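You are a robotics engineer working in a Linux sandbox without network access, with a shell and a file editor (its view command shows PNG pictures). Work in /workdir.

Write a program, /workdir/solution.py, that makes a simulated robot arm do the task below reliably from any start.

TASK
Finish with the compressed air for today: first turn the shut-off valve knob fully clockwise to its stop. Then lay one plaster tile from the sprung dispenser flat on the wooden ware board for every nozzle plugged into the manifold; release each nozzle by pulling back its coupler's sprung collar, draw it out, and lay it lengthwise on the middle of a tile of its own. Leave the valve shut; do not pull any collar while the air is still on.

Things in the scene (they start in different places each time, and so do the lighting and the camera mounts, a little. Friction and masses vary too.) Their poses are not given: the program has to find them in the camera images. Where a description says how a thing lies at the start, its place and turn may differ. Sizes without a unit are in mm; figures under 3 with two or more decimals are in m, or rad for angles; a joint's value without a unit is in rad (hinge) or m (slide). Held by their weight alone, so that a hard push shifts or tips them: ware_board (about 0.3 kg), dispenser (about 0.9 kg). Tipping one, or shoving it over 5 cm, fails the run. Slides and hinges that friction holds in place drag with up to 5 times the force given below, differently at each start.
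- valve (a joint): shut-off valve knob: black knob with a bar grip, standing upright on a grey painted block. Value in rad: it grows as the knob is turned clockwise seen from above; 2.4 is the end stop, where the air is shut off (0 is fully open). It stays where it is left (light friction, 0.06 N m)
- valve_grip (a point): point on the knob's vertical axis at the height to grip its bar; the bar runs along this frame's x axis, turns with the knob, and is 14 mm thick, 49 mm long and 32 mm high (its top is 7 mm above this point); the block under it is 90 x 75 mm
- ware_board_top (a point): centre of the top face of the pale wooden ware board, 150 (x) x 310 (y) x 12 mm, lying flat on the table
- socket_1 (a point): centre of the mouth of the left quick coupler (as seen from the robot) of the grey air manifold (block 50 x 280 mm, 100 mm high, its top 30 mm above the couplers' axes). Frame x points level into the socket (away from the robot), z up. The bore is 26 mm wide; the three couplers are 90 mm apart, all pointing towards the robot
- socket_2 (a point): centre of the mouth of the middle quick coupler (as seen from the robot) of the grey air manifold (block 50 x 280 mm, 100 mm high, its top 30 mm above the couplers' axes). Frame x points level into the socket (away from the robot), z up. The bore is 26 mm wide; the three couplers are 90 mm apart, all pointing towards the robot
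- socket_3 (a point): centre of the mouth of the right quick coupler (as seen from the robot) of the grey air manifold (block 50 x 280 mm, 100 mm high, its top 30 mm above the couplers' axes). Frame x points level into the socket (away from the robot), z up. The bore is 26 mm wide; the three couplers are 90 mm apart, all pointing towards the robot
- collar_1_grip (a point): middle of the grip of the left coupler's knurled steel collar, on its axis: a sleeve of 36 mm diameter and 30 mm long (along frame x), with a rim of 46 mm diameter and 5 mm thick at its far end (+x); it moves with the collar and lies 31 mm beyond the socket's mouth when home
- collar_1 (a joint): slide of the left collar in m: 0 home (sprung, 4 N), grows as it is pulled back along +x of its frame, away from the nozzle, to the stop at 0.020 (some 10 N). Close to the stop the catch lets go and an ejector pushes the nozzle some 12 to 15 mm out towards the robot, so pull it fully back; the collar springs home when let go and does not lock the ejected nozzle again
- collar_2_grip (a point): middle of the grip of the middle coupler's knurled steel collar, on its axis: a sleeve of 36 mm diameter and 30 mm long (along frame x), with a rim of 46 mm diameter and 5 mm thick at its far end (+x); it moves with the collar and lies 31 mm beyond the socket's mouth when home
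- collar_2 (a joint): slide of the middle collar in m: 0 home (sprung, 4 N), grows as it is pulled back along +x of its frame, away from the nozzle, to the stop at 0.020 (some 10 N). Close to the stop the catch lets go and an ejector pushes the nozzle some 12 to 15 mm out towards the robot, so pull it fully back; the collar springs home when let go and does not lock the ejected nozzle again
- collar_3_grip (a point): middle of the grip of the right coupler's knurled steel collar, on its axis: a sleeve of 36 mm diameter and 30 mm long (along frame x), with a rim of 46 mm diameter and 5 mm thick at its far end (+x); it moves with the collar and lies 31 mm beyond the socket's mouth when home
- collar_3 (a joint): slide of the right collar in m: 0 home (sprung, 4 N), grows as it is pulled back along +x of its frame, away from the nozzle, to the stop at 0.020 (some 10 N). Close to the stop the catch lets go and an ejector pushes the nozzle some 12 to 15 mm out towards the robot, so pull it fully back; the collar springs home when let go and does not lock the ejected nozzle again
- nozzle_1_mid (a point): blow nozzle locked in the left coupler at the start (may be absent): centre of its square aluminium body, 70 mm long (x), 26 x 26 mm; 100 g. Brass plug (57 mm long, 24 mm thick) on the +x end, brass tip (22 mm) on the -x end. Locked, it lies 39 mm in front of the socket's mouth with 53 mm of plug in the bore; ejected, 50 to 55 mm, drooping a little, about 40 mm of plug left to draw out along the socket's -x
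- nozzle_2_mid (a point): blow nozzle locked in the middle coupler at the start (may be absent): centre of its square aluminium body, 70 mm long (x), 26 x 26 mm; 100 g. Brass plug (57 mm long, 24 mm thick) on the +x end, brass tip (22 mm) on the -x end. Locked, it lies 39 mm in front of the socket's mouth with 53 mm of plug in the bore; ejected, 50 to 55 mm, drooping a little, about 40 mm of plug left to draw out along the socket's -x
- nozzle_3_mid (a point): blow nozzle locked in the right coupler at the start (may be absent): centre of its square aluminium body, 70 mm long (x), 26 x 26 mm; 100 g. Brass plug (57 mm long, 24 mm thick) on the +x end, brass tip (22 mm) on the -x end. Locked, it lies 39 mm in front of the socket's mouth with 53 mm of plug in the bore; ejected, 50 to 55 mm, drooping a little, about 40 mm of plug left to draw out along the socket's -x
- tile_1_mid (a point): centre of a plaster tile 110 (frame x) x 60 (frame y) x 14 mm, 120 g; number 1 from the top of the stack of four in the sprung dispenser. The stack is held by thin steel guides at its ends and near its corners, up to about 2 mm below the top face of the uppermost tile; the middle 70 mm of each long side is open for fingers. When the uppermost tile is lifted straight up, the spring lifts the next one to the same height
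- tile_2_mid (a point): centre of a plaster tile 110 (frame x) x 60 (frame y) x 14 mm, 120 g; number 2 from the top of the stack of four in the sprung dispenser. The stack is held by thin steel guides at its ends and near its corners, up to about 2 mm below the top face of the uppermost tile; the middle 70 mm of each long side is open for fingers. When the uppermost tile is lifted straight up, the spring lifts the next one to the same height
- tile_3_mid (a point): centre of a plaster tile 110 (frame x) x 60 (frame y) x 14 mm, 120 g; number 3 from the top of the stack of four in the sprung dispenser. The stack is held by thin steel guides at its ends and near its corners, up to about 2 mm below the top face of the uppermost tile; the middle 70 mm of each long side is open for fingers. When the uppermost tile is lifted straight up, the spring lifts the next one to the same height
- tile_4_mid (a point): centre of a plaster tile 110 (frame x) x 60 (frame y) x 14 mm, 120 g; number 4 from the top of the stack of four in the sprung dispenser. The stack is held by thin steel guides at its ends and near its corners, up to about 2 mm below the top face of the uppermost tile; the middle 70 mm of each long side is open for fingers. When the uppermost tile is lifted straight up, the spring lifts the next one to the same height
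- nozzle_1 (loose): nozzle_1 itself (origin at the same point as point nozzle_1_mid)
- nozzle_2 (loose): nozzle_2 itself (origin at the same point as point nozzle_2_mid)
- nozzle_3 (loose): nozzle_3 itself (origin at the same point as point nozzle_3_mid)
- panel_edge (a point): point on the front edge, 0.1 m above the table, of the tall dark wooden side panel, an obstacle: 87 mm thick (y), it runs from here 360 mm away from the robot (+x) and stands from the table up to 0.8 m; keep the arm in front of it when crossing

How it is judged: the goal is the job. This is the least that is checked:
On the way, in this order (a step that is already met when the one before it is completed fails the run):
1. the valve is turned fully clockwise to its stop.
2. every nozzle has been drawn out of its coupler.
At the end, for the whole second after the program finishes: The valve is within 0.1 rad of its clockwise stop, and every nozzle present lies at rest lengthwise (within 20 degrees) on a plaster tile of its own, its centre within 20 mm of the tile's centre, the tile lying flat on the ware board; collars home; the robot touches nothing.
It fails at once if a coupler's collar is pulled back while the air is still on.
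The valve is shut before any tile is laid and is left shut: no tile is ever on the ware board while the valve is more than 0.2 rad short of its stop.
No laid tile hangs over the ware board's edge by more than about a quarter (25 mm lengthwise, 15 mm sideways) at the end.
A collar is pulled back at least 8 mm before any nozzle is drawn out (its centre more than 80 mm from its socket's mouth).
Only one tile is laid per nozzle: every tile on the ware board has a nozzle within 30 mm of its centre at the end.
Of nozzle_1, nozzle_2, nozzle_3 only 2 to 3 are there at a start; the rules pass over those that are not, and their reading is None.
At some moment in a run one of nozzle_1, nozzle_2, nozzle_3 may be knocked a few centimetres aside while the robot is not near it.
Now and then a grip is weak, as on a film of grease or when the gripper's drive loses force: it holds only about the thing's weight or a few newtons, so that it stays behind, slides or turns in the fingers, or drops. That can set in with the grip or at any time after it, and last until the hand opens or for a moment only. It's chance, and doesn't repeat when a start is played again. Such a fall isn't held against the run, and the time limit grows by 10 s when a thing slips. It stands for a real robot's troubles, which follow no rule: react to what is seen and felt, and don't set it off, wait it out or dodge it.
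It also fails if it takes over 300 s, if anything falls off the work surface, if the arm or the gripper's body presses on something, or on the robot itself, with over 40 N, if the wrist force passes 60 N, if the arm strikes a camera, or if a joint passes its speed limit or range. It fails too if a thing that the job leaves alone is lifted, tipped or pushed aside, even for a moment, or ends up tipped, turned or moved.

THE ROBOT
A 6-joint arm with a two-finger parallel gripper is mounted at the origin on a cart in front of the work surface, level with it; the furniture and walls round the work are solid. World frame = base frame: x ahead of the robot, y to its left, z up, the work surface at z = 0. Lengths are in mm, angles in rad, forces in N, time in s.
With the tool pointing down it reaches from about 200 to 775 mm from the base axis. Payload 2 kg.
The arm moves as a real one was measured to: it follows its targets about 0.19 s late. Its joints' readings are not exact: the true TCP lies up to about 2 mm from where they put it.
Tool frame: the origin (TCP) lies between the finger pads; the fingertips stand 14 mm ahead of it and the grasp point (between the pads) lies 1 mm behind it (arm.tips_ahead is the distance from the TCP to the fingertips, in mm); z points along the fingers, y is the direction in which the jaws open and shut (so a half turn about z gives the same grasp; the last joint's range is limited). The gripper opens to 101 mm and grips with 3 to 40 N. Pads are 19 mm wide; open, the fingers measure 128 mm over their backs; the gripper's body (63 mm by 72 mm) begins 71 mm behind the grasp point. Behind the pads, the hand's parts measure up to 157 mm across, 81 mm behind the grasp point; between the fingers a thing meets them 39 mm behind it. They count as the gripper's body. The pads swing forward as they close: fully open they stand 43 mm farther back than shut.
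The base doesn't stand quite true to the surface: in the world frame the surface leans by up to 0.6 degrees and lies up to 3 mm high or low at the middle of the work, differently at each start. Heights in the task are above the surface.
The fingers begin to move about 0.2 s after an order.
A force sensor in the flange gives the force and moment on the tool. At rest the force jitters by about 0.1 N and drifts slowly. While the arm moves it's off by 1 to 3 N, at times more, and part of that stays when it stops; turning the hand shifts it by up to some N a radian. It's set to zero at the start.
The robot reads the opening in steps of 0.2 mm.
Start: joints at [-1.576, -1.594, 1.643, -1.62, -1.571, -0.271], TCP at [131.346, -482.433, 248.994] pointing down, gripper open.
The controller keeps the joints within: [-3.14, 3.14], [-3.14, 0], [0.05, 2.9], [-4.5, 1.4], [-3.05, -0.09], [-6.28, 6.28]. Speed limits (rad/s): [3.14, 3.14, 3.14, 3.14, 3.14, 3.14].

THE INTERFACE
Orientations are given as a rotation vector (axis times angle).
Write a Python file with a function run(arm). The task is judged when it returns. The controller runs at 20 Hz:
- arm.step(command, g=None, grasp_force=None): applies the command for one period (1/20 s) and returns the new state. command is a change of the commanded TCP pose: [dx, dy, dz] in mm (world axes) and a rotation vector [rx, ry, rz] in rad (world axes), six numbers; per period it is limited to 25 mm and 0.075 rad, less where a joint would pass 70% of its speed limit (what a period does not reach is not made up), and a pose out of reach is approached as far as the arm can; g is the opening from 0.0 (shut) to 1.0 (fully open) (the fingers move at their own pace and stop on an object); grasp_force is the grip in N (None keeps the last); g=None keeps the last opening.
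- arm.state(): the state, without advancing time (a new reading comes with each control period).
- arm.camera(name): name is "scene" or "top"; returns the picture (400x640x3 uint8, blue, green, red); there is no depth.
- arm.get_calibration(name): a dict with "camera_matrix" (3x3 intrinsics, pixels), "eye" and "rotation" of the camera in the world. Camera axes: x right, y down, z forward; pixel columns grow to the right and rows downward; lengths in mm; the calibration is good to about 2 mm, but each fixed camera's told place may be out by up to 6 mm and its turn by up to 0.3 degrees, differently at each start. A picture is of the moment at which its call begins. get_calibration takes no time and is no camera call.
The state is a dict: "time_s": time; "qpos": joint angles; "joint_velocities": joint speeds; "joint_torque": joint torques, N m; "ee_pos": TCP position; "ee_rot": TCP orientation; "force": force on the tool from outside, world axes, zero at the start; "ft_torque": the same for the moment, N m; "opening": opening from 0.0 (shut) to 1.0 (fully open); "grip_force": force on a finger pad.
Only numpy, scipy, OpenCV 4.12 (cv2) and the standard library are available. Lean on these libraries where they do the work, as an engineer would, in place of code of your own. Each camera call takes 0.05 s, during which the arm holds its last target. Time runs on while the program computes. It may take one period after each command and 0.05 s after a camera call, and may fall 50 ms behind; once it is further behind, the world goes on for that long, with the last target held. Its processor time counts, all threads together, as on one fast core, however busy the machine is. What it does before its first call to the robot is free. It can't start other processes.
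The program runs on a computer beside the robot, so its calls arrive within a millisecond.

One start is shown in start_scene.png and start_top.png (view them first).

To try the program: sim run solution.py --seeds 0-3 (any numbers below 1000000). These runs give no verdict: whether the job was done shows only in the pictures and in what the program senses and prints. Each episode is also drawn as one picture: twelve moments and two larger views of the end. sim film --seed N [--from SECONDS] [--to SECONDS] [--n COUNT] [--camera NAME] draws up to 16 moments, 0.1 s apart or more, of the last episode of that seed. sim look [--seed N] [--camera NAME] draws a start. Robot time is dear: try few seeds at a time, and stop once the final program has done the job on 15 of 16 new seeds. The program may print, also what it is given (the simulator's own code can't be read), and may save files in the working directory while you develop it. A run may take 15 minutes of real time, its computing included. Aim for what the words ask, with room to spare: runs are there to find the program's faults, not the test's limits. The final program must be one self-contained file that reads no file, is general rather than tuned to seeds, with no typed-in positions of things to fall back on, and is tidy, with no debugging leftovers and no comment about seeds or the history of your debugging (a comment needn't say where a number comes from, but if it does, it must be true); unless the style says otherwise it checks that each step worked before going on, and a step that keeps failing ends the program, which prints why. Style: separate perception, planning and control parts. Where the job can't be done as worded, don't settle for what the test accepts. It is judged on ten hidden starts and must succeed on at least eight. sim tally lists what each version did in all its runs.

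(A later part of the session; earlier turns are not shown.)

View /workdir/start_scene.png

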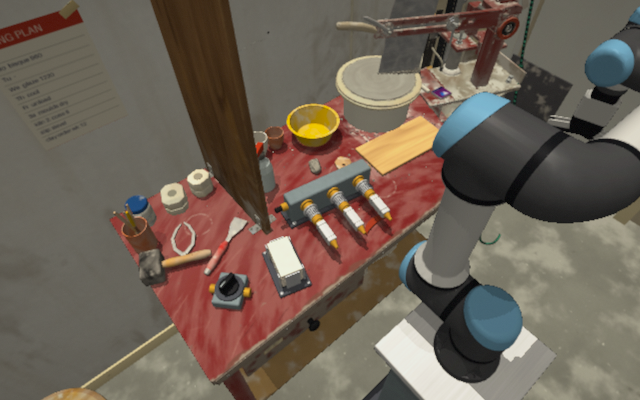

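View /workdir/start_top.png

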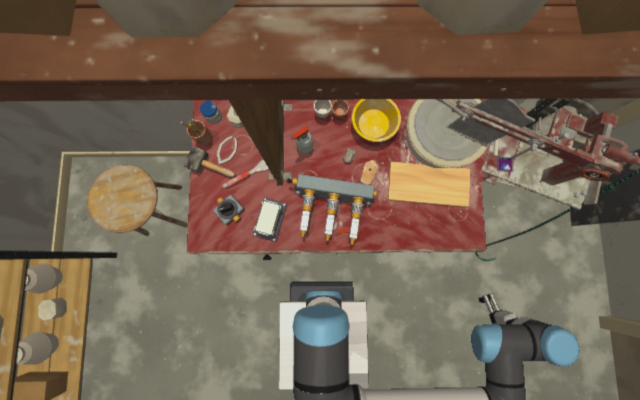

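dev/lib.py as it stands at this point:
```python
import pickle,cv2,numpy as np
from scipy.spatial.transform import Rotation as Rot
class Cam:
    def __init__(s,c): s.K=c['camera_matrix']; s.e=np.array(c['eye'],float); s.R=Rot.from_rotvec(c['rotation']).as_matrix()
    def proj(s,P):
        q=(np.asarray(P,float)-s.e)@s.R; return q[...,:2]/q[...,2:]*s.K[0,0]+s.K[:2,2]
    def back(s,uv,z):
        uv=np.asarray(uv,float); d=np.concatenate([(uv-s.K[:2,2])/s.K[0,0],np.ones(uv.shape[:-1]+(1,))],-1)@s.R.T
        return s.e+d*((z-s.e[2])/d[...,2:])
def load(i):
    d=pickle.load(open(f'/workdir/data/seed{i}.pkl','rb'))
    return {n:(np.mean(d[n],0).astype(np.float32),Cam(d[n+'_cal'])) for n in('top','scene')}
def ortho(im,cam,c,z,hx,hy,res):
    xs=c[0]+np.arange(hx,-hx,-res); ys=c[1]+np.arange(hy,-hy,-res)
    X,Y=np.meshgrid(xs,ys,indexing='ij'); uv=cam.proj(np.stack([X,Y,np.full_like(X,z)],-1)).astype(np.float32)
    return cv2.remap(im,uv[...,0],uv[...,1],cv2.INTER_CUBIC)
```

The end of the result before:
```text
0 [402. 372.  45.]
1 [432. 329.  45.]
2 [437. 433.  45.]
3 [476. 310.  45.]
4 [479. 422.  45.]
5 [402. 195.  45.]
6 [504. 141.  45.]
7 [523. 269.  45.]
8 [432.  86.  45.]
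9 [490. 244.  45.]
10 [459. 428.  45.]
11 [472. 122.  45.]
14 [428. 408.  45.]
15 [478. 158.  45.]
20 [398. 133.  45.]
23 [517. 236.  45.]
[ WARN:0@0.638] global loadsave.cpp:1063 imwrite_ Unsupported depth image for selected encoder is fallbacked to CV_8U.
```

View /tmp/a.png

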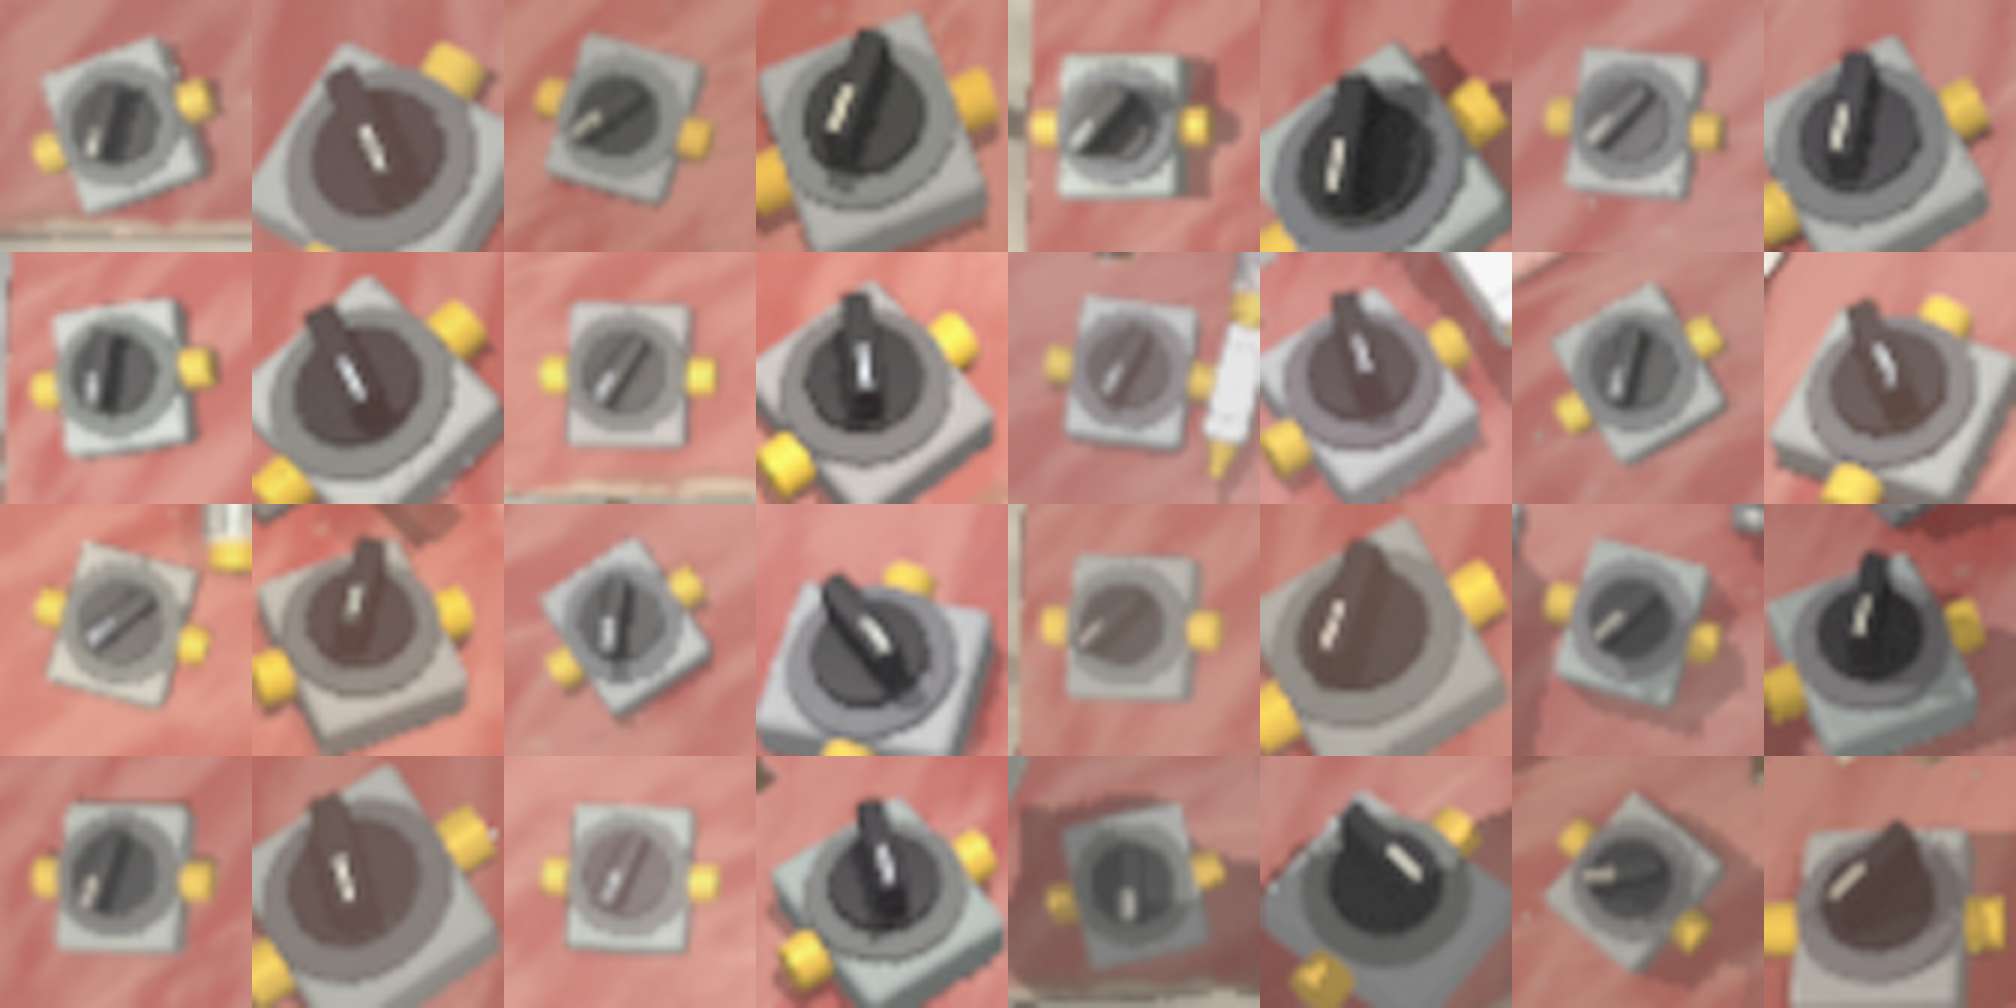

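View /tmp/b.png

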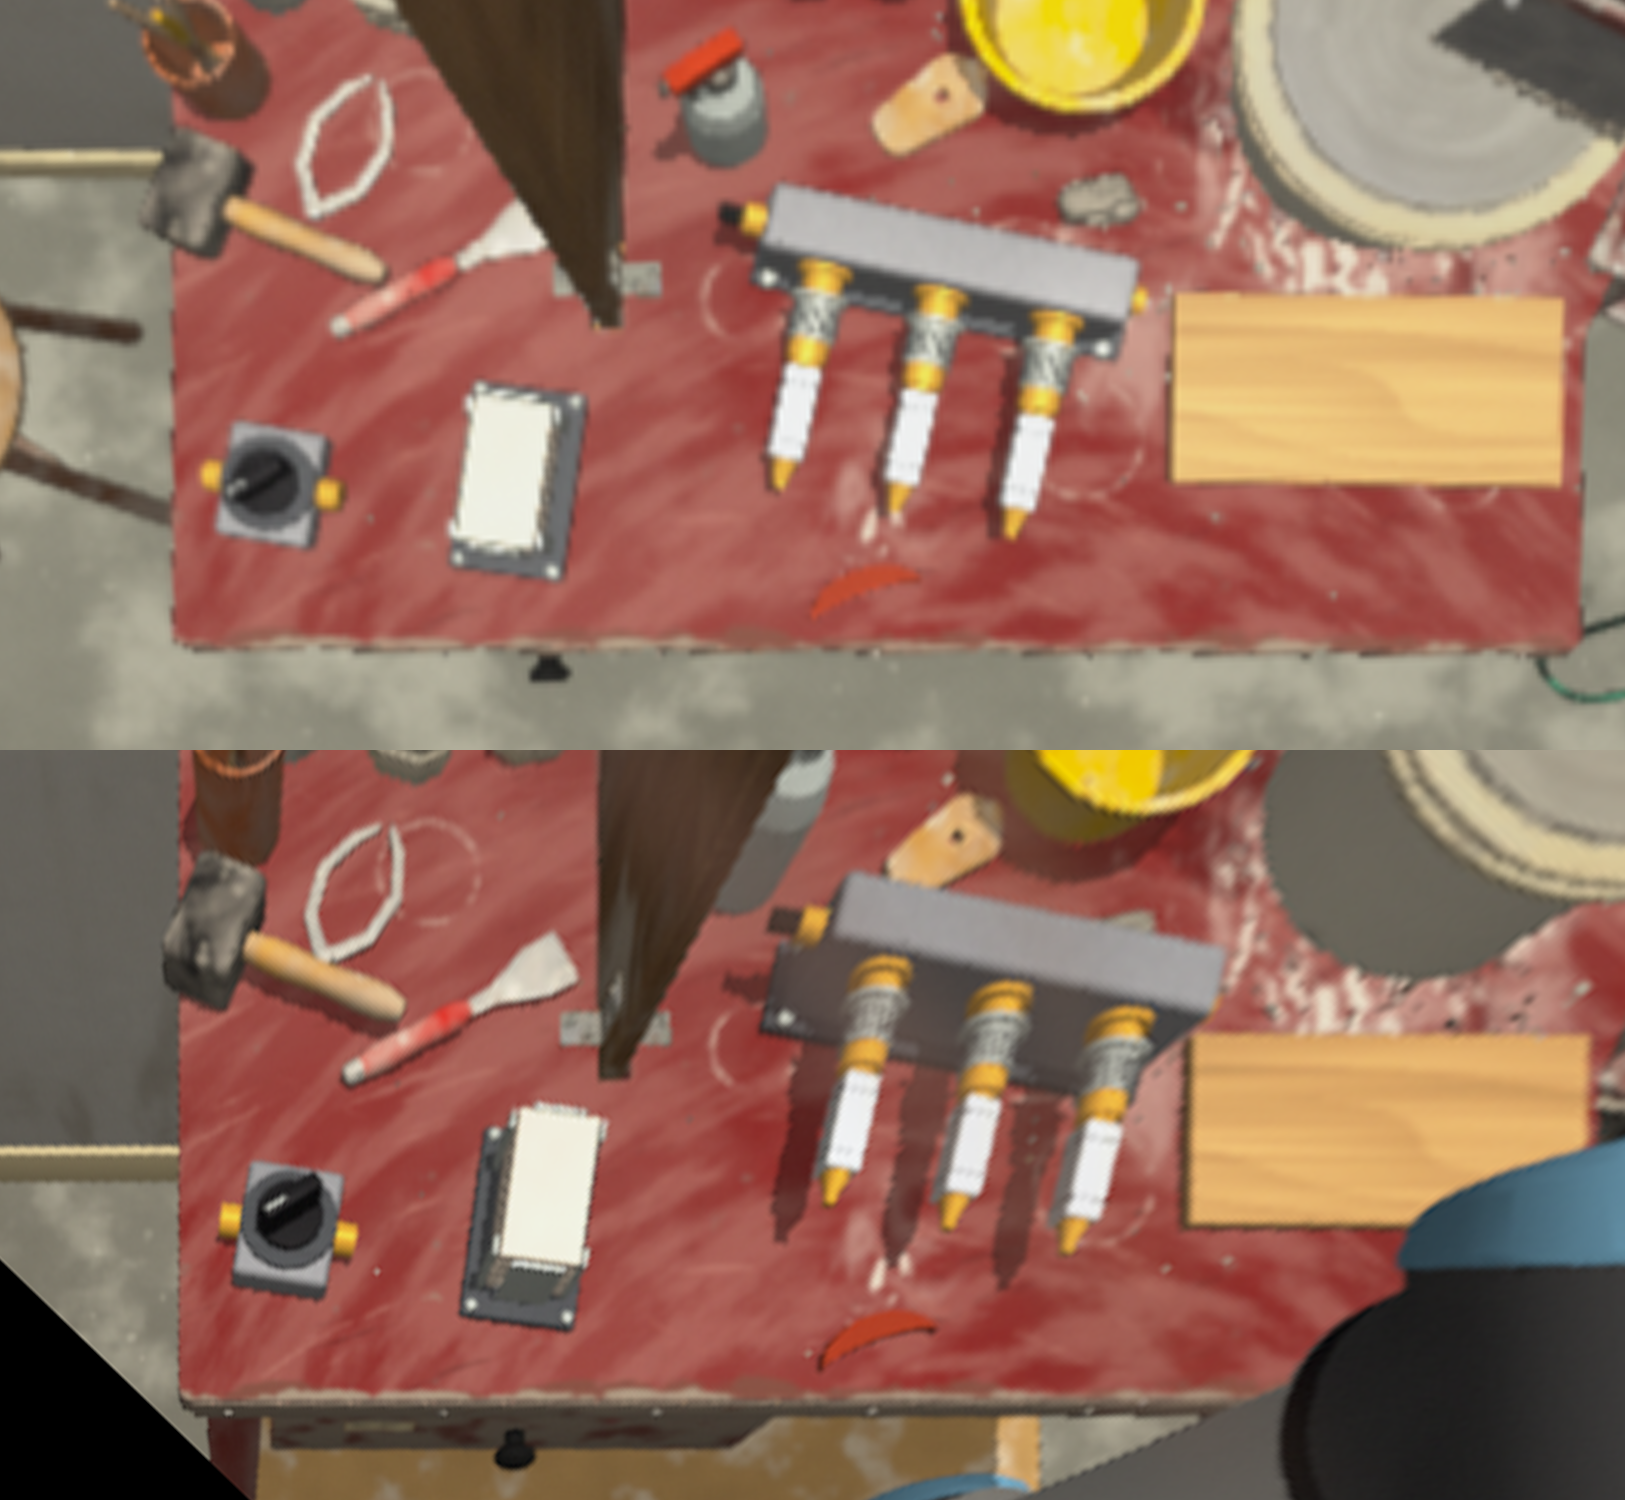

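```bash
cd /workdir/dev; python3 - <<'E'
from lib import *
rows=[]
for i in (0,4,7,17,20,23):
    d=load(i); im,cam=d['top']
    o=ortho(im,cam,(540,0),40,230,560,1.7)+4
    b,g,r=cv2.split(o)
    f1=np.log(r/g); f2=np.log(g/b)
    cm=lambda f,a,c: cv2.applyColorMap(np.uint8(np.clip((f-a)/(c-a),0,1)*255),cv2.COLORMAP_TURBO)
    rows.append(np.hstack([np.uint8(np.clip(o,0,255)),cm(f1,-.2,.8),cm(f2,-.2,1.3)]))
cv2.imwrite('/tmp/a.png',np.vstack(rows))
E
```

View /tmp/a.png

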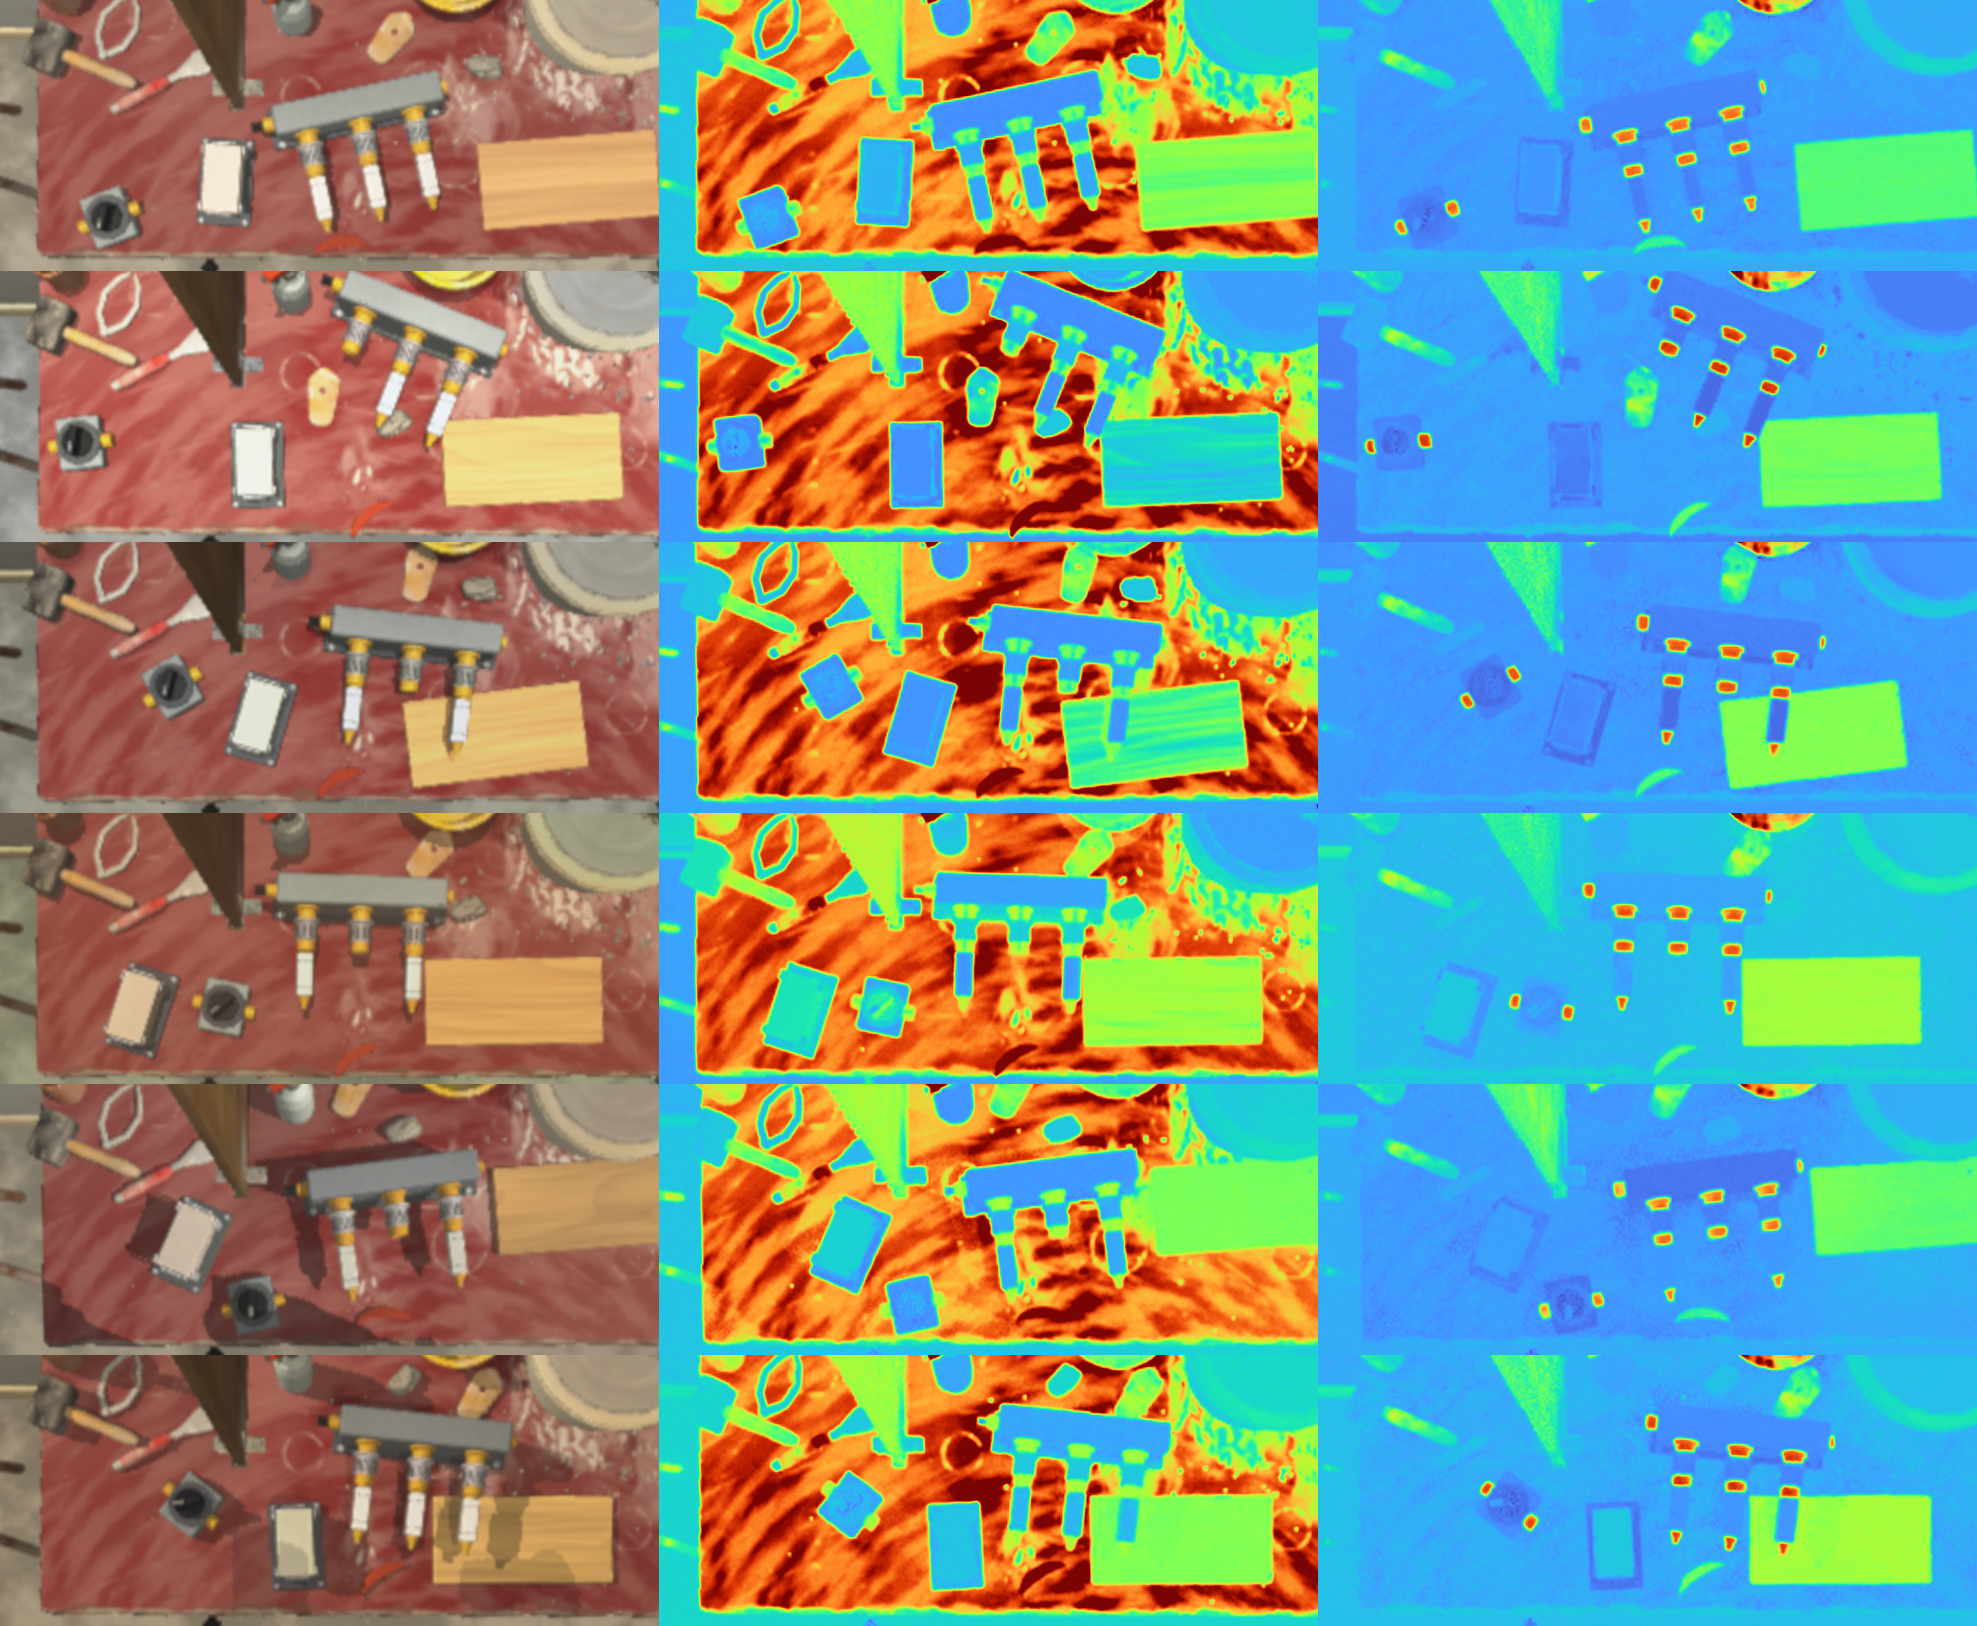

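```bash
cd /workdir/dev; cat > per0.py <<'E'
from lib import *
from scipy import ndimage, optimize
def ramp(a,lo,hi): return np.clip((a-lo)/(hi-lo),0,1).astype(np.float32)
def rot2(a): return np.array([[np.cos(a),-np.sin(a)],[np.sin(a),np.cos(a)]])
class View:
    def __init__(s,im,cam):
        s.im=im;s.cam=cam
        b,g,r=cv2.split(im+4); yel=np.log(g/b); red=np.log(r/g)
        bench=(red>.4)&(r>60)
        yel-=np.median(yel[bench]); red=red-np.median(red[bench]); light=b/np.median(b[bench])
        s.raw=dict(yel=yel,red=red,light=light)
        grey=ramp(red,-.1,-.4)*ramp(yel,.35,.15)
        s.f=dict(brass=ramp(yel,.5,1.0),wood=ramp(yel,.05,.4)*ramp(light,.4,.6),grey=grey,white=ramp(light,1.0,2.4),dark=ramp(light,1.0,.4),light=light)
    def sample(s,f,P):
        uv=s.cam.proj(P); return ndimage.map_coordinates(s.f[f],[uv[...,1],uv[...,0]],order=1,mode='nearest')
def pts(x0,x1,y0,y1,z,st=2.):
    nx=max(1,int(round((x1-x0)/st)));ny=max(1,int(round((y1-y0)/st)))
    X,Y=np.meshgrid(x0+(np.arange(nx)+.5)*(x1-x0)/nx,y0+(np.arange(ny)+.5)*(y1-y0)/ny)
    return np.c_[X.ravel(),Y.ravel(),np.full(X.size,z)]
def place(P,pose): return np.c_[P[:,:2]@rot2(pose[2]).T+pose[:2],P[:,2]]
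def score(v,T,pose): return sum(w*v.sample(f,place(P,pose)).mean() for f,w,P in T)
def refine(v,T,p):
    sc=np.array([1,1,.02]); r=optimize.minimize(lambda q:-score(v,T,p+q*sc),np.zeros(3),method='Nelder-Mead',options=dict(initial_simplex=np.vstack([np.zeros(3),3*np.eye(3)]),xatol=.05,fatol=1e-4))
    return p+r.x*sc,-r.fun
def search(v,T,yaws,box=(300,780,-620,560),res=4):
    xs=np.arange(box[0]-200,box[1]+200,res);ys=np.arange(box[2]-200,box[3]+200,res);m=200//res
    X,Y=np.meshgrid(xs,ys,indexing='ij');L=[]
    for f,w,P in T:
        L.append((cv2.GaussianBlur(v.sample(f,np.stack([X,Y,np.full(X.shape,P[0,2])],-1)),(0,0),.8),w,P[np.random.default_rng(0).permutation(len(P))[:30]]))
    best=(-9,None);h,wd=len(xs)-2*m,len(ys)-2*m
    for a in yaws:
        S=np.zeros((h,wd),np.float32)
        for M,w,P in L:
            for i,j in np.round(P[:,:2]@rot2(a).T/res).astype(int)+m: S+=M[i:i+h,j:j+wd]*np.float32(w/len(P))
        i,j=np.unravel_index(S.argmax(),S.shape)
        if S[i,j]>best[0]: best=(S[i,j],np.array([xs[i+m],ys[j+m],a]))
    return refine(v,T,best[1])
def ring(hx,hy,t,z): return np.vstack([pts(hx,hx+t,-hy,hy,z),pts(-hx-t,-hx,-hy,hy,z),pts(-hx,hx,hy,hy+t,z),pts(-hx,hx,-hy-t,-hy,z)])
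def box(f,hx,hy,z,t=6): return [(f,1,ring(hx-t,hy-t,t,z)),(f,-1,ring(hx,hy,t,z))]
def three(x0,x1,h,z): return np.vstack([pts(x0,x1,y-h,y+h,z) for y in(-90,0,90)])
TM=[('brass',1,three(0,14,12,80)),('brass',1,three(54,72,14,80)),('brass',-1,three(20,44,14,80)),('grey',1,pts(80,120,-135,135,100))]
TV=[('brass',1,pts(-8,8,40,54,25)),('brass',1,pts(-8,8,-54,-40,25))]+box('grey',45,37.5,30)+[('grey',1,pts(-30,30,-30,30,30))]
TD=box('white',55,30,90)+[('white',1,pts(-50,50,-25,25,90)),('grey',1,ring(55,30,10,20))]
TB=box('wood',75,155,12)+[('wood',1,pts(-70,70,-150,150,12,10))]
if __name__=='__main__':
    R={}
    for i in range(24):
        d=load(i); V={n:View(*d[n]) for n in d}; R[i]={}
        for nm,T,yw in(('man',TM,np.arange(-.7,.71,.07)),('valve',TV,np.arange(-1.5,1.6,.15)),('disp',TD,np.arange(-1.5,1.6,.1)),('board',TB,np.arange(-.5,.5,.06))):
            p,s=search(V['top'],T,yw); p2,s2=search(V['scene'],T,[p[2]],(int(p[0])-60,int(p[0])+60,int(p[1])-60,int(p[1])+60)); R[i][nm]=(p,p2)
            print(i,nm,p.round(2),round(s,2),(p2-p).round(2),round(s2,2))
    pickle.dump(R,open('/tmp/R.pkl','wb'))
    for nm in R[0]: print(nm,np.median([R[i][nm][1]-R[i][nm][0] for i in R],0),np.std([R[i][nm][1]-R[i][nm][0] for i in R],0))
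E
time python3 per0.py
```

```text
0 man [ 4.8849e+02 -6.4490e+01  2.1000e-01] 1.33 [-8.24  1.87 -0.  ] 2.25
0 valve [4.0107e+02 3.7860e+02 3.6000e-01] 2.04 [-8.56 -1.57 -0.01] 2.9
0 disp [ 4.5776e+02  1.7942e+02 -1.1000e-01] 2.27 [-8.74  3.27  0.06] 2.46
0 board [ 7.7970e+02 -2.0162e+02 -3.0000e-01] 0.28 [ 39.89 -44.13   0.06] 0.41
1 man [ 5.196e+02 -5.134e+01 -2.000e-02] 1.35 [ 8.07 -0.46 -0.  ] 2.65
1 valve [ 4.3424e+02  3.3410e+02 -2.9000e-01] 2.03 [ 4.71 -3.08  0.  ] 3.45
1 disp [4.3507e+02 1.6623e+02 1.1000e-01] 2.35 [5.88 3.5  0.02] 2.5
1 board [ 4.3037e+02 -3.3248e+02  9.0000e-02] 0.81 [2.220e+00 2.865e+01 1.000e-02] 1.35
2 man [ 5.4198e+02 -7.3230e+01  2.0000e-02] 1.51 [-8.95 12.37  0.  ] 2.72
2 valve [ 4.3824e+02  4.4440e+02 -1.0000e-02] 2.16 [-9.63  4.34 -0.01] 3.54
2 disp [ 4.4694e+02  2.4872e+02 -4.0000e-02] 2.36 [-2.058e+01  1.239e+01  1.000e-02] 2.45
2 board [ 4.7431e+02 -3.7222e+02  1.1000e-01] 0.59 [-1.171e+01  1.761e+01  1.000e-02] 1.19
3 man [ 4.9707e+02 -9.5300e+01 -1.0000e-01] 1.25 [4.83 8.52 0.  ] 2.6
3 valve [ 4.7907e+02  3.1400e+02 -1.2000e-01] 1.96 [ 0.08  8.08 -0.  ] 3.44
3 disp [ 4.3017e+02  9.9640e+01 -4.0000e-01] 2.29 [-2.200e-01  1.158e+01  1.000e-02] 2.56
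3 board [ 7.7916e+02 -1.2028e+02  4.5000e-01] 0.38 [ 74.63 -91.72   0.21] 0.58
4 man [ 5.9275e+02 -1.1540e+02 -3.8000e-01] 2.47 [10.98 -1.97  0.02] 2.45
4 valve [4.7882e+02 4.2952e+02 1.1000e-01] 3.11 [1.03 0.64 0.01] 3.55
4 disp [ 4.4667e+02  1.2443e+02 -1.0000e-02] 2.49 [-4.51  5.2   0.03] 2.53
4 board [ 4.5164e+02 -3.5114e+02  5.0000e-02] 1.45 [ 7.75 -0.15  0.02] 1.36
5 man [489.83 -46.31  -0.51] 2.53 [ 9.25 -0.06  0.  ] 2.63
5 valve [ 4.0357e+02  1.9855e+02 -3.0000e-02] 3.25 [ 1.82  0.73 -0.01] 3.46
5 disp [ 4.3389e+02  3.5228e+02 -1.0000e-01] 2.48 [1.27 6.54 0.  ] 2.6
5 board [ 5.6064e+02 -4.2996e+02 -3.0000e-02] 1.46 [6.27 3.62 0.01] 1.38
6 man [ 5.1823e+02 -2.3180e+01 -2.1000e-01] 1.71 [ 9.56  3.61 -0.  ] 2.3
6 valve [ 5.0943e+02  1.4349e+02 -1.0000e-01] 2.29 [ 5.72  2.99 -0.  ] 3.1
6 disp [458.22 389.19   0.47] 2.48 [ 1.89  9.82 -0.  ] 2.55
6 board [ 4.4362e+02 -3.3695e+02 -1.1000e-01] 1.26 [6.13 7.24 0.01] 1.27
7 man [ 5.1272e+02 -1.2995e+02 -1.1000e-01] 2.33 [-6.15  4.26 -0.  ] 2.54
7 valve [5.2556e+02 2.7004e+02 5.2000e-01] 3.04 [-5.29 -0.19 -0.01] 3.1
7 disp [ 4.6941e+02  1.1838e+02 -2.9000e-01] 2.46 [-1.145e+01  8.070e+00 -1.000e-02] 2.6
7 board [ 4.4594e+02 -2.8723e+02  1.2000e-01] 1.55 [-1.163e+01  7.430e+00 -1.000e-02] 1.42
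8 man [461.62 -74.2    0.  ] 2.47 [ 9.92  2.41 -0.  ] 2.65
8 valve [ 4.3286e+02  8.6900e+01 -2.9000e-01] 3.28 [5.5  0.91 0.  ] 3.3
8 disp [ 4.4475e+02  3.7200e+02 -1.0000e-01] 2.39 [ 6.33  5.76 -0.01] 2.56
8 board [ 4.8138e+02 -4.1479e+02 -6.0000e-02] 1.41 [9.66 3.2  0.02] 1.03
9 man [ 5.4331e+02 -5.5000e+01  6.0000e-02] 2.26 [-9.53  6.3   0.01] 2.7
9 valve [493.79 248.89   0.61] 2.99 [-10.82   2.65   0.  ] 3.2
9 disp [ 4.8274e+02  4.1564e+02 -3.8000e-01] 2.49 [-1.472e+01  7.870e+00  1.000e-02] 2.61
9 board [ 4.9766e+02 -2.7676e+02 -4.0000e-02] 1.46 [-11.45   5.81   0.  ] 1.51
10 man [ 4.8363e+02 -8.2220e+01  1.9000e-01] 1.49 [ 2.71  2.38 -0.  ] 2.68
10 valve [ 4.6134e+02  4.3401e+02 -6.0000e-02] 1.89 [1.26 1.17 0.  ] 3.47
10 disp [4.6871e+02 2.8226e+02 4.1000e-01] 2.34 [-6.93  4.85 -0.03] 2.47
10 board [ 4.6500e+02 -4.0476e+02  1.1000e-01] 0.7 [-1.03  5.16  0.01] 1.16
11 man [ 4.7378e+02 -7.9100e+01 -1.0000e-02] 1.44 [3.95 3.25 0.01] 2.73
11 valve [ 4.7554e+02  1.2642e+02 -2.6000e-01] 2.2 [0.31 3.39 0.01] 3.37
11 disp [ 4.8178e+02  2.5599e+02 -2.1000e-01] 2.37 [ 1.87  8.   -0.01] 2.44
11 board [ 7.8046e+02 -1.3721e+02  4.6000e-01] 0.39 [ 7.838e+01 -6.134e+01  5.000e-02] 0.53
12 man [ 5.2891e+02 -8.2390e+01 -2.1000e-01] 2.02 [ 4.93 -6.6   0.01] 1.95
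12 valve [ 4.5954e+02  4.2590e+02 -1.6000e-01] 2.68 [-3.16 -4.9   0.  ] 3.43
12 disp [ 4.6753e+02  2.3145e+02 -1.1000e-01] 2.4 [-9.66  1.88 -0.03] 2.54
12 board [ 5.3584e+02 -4.3944e+02 -1.0000e-02] 1.42 [ 3.16 -3.38  0.02] 1.28
13 man [ 5.3255e+02 -9.7310e+01 -1.6000e-01] 1.17 [-2.51 -1.33  0.  ] 2.63
13 valve [471.1   79.19  -1.58] 1.53 [-17.77   8.97  -0.  ] 1.5
13 disp [512.8   79.13  -0.  ] 2.26 [-16.61   5.16  -0.02] 2.5
13 board [ 448.47 -362.59    0.  ] 0.66 [-7.08  3.77  0.01] 1.25
14 man [ 4.943e+02 -4.732e+01 -1.000e-02] 1.63 [ 4.79  1.23 -0.  ] 2.31
14 valve [ 4.3022e+02  4.1378e+02 -5.0000e-02] 2.29 [ 1.08  1.85 -0.  ] 3.26
14 disp [472.24 256.24   0.64] 2.38 [-6.7   4.57 -0.01] 2.5
14 board [ 438.27 -440.58   -0.  ] 0.67 [1.650e+00 3.489e+01 1.000e-02] 0.77
15 man [ 5.1578e+02 -7.4130e+01 -1.0000e-01] 1.92 [-4.74  2.26 -0.01] 2.65
15 valve [ 4.8010e+02  1.5983e+02 -6.0000e-02] 2.69 [-5.11 -2.73 -0.01] 3.37
15 disp [431.1  411.43   0.49] 2.49 [-6.93  1.47 -0.02] 2.57
15 board [ 4.9840e+02 -4.1527e+02 -3.0000e-02] 1.32 [-9.73 22.25 -0.  ] 1.0
16 man [ 4.8336e+02 -6.0600e+00 -3.1000e-01] 2.47 [ 6.44 10.81  0.  ] 2.68
16 valve [401.42 337.14  -0.  ] 3.12 [ 2.5   9.91 -0.  ] 3.54
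16 disp [442.4  205.02   0.57] 2.48 [-1.450e+00  1.691e+01 -1.000e-02] 2.52
16 board [ 5.0550e+02 -4.0299e+02  4.0000e-02] 1.65 [ 1.47 17.39  0.  ] 1.3
17 man [ 5.2872e+02 -4.9320e+01 -4.0000e-02] 1.93 [1.308e+01 2.850e+00 1.000e-02] 2.7
17 valve [ 4.4199e+02  1.8234e+02 -2.1000e-01] 2.67 [ 8.49  1.03 -0.  ] 3.48
17 disp [ 4.3506e+02  3.2336e+02 -3.0000e-01] 2.44 [ 7.82  4.7  -0.01] 2.49
17 board [ 4.5305e+02 -3.1858e+02  1.0000e-02] 1.49 [9.41 5.11 0.01] 1.35
18 man [ 4.9739e+02 -1.2040e+01 -3.3000e-01] 1.65 [ 1.58 -4.94 -0.  ] 2.56
18 valve [4.1304e+02 1.9524e+02 1.7000e-01] 2.39 [-4.21 -4.58 -0.  ] 3.2
18 disp [445.54 394.95   0.48] 2.36 [-9.51 -0.77 -0.02] 2.5
18 board [ 5.5928e+02 -4.2861e+02  5.0000e-02] 0.6 [-5.09 -2.09  0.  ] 1.4
19 man [ 4.8165e+02 -6.0490e+01 -1.8000e-01] 2.01 [-5.   -1.94  0.01] 2.7
19 valve [ 5.1047e+02  2.0761e+02 -1.4000e-01] 2.58 [-9.38 -3.71 -0.  ] 3.45
19 disp [ 4.5853e+02  3.6526e+02 -1.3000e-01] 2.38 [-16.38   1.07  -0.  ] 2.56
19 board [ 5.2259e+02 -4.3176e+02 -2.0000e-02] 1.44 [-9.41  0.31  0.01] 1.14
20 man [ 5.0687e+02 -1.1724e+02  1.3000e-01] 1.26 [ 4.59  3.84 -0.  ] 2.5
20 valve [3.9568e+02 1.3060e+02 2.1000e-01] 1.91 [ 0.88  1.85 -0.01] 2.88
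20 disp [ 5.0485e+02  2.3574e+02 -4.1000e-01] 2.19 [-7.44  8.15  0.01] 2.45
20 board [ 7.8132e+02 -1.2207e+02  4.4000e-01] 0.37 [ 81.71 -62.98  -0.37] 0.46
21 man [ 4.6609e+02 -3.5770e+01 -8.0000e-02] 1.91 [ 2.8  -5.88  0.01] 2.75
21 valve [ 4.2652e+02  1.5500e+02 -6.0000e-02] 2.61 [-1.85 -7.91 -0.02] 3.32
21 disp [4.4858e+02 3.9576e+02 1.0000e-02] 2.43 [-6.15 -1.25  0.02] 2.59
21 board [ 5.1945e+02 -3.9568e+02 -7.0000e-02] 1.38 [ 0.05 -3.32  0.01] 1.3
22 man [ 4.9106e+02 -3.3310e+01 -3.0000e-01] 2.45 [-6.44  8.4   0.  ] 2.45
22 valve [4.1755e+02 1.9422e+02 3.9000e-01] 3.2 [-1.047e+01  4.140e+00  1.000e-02] 3.05
22 disp [ 4.5667e+02  3.2677e+02 -1.4000e-01] 2.45 [-18.82  11.7   -0.  ] 2.54
22 board [ 4.3246e+02 -4.4219e+02 -2.0000e-02] 1.32 [-7.700e+00  5.153e+01  2.000e-02] 0.69
23 man [ 5.3440e+02 -1.4316e+02 -1.0000e-01] 1.61 [0.22 4.62 0.01] 2.57
23 valve [517.21 237.62  -0.66] 2.22 [-5.08  5.75  0.  ] 3.29
23 disp [4.4579e+02 5.7640e+01 7.0000e-02] 2.39 [-5.79 10.66 -0.03] 2.4
23 board [ 460.03 -334.16    0.  ] 0.77 [-3.37 11.05  0.03] 1.2
man [3.37616831e+00 2.39341164e+00 2.19866262e-03] [6.71379983e+00 4.75558164e+00 5.42142906e-03]
valve [-0.88255295  1.09914637 -0.00202237] [6.25526933 4.35523071 0.00686538]
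disp [-6.81499994e+00  5.47790363e+00 -6.07780955e-03] [7.79313455 4.35286808 0.02145521]
board [1.56196058 4.44142487 0.00968524] [27.81628034 31.74613133  0.08969056]

real	0m15.326s
user	0m15.626s
sys	0m0.153s
```

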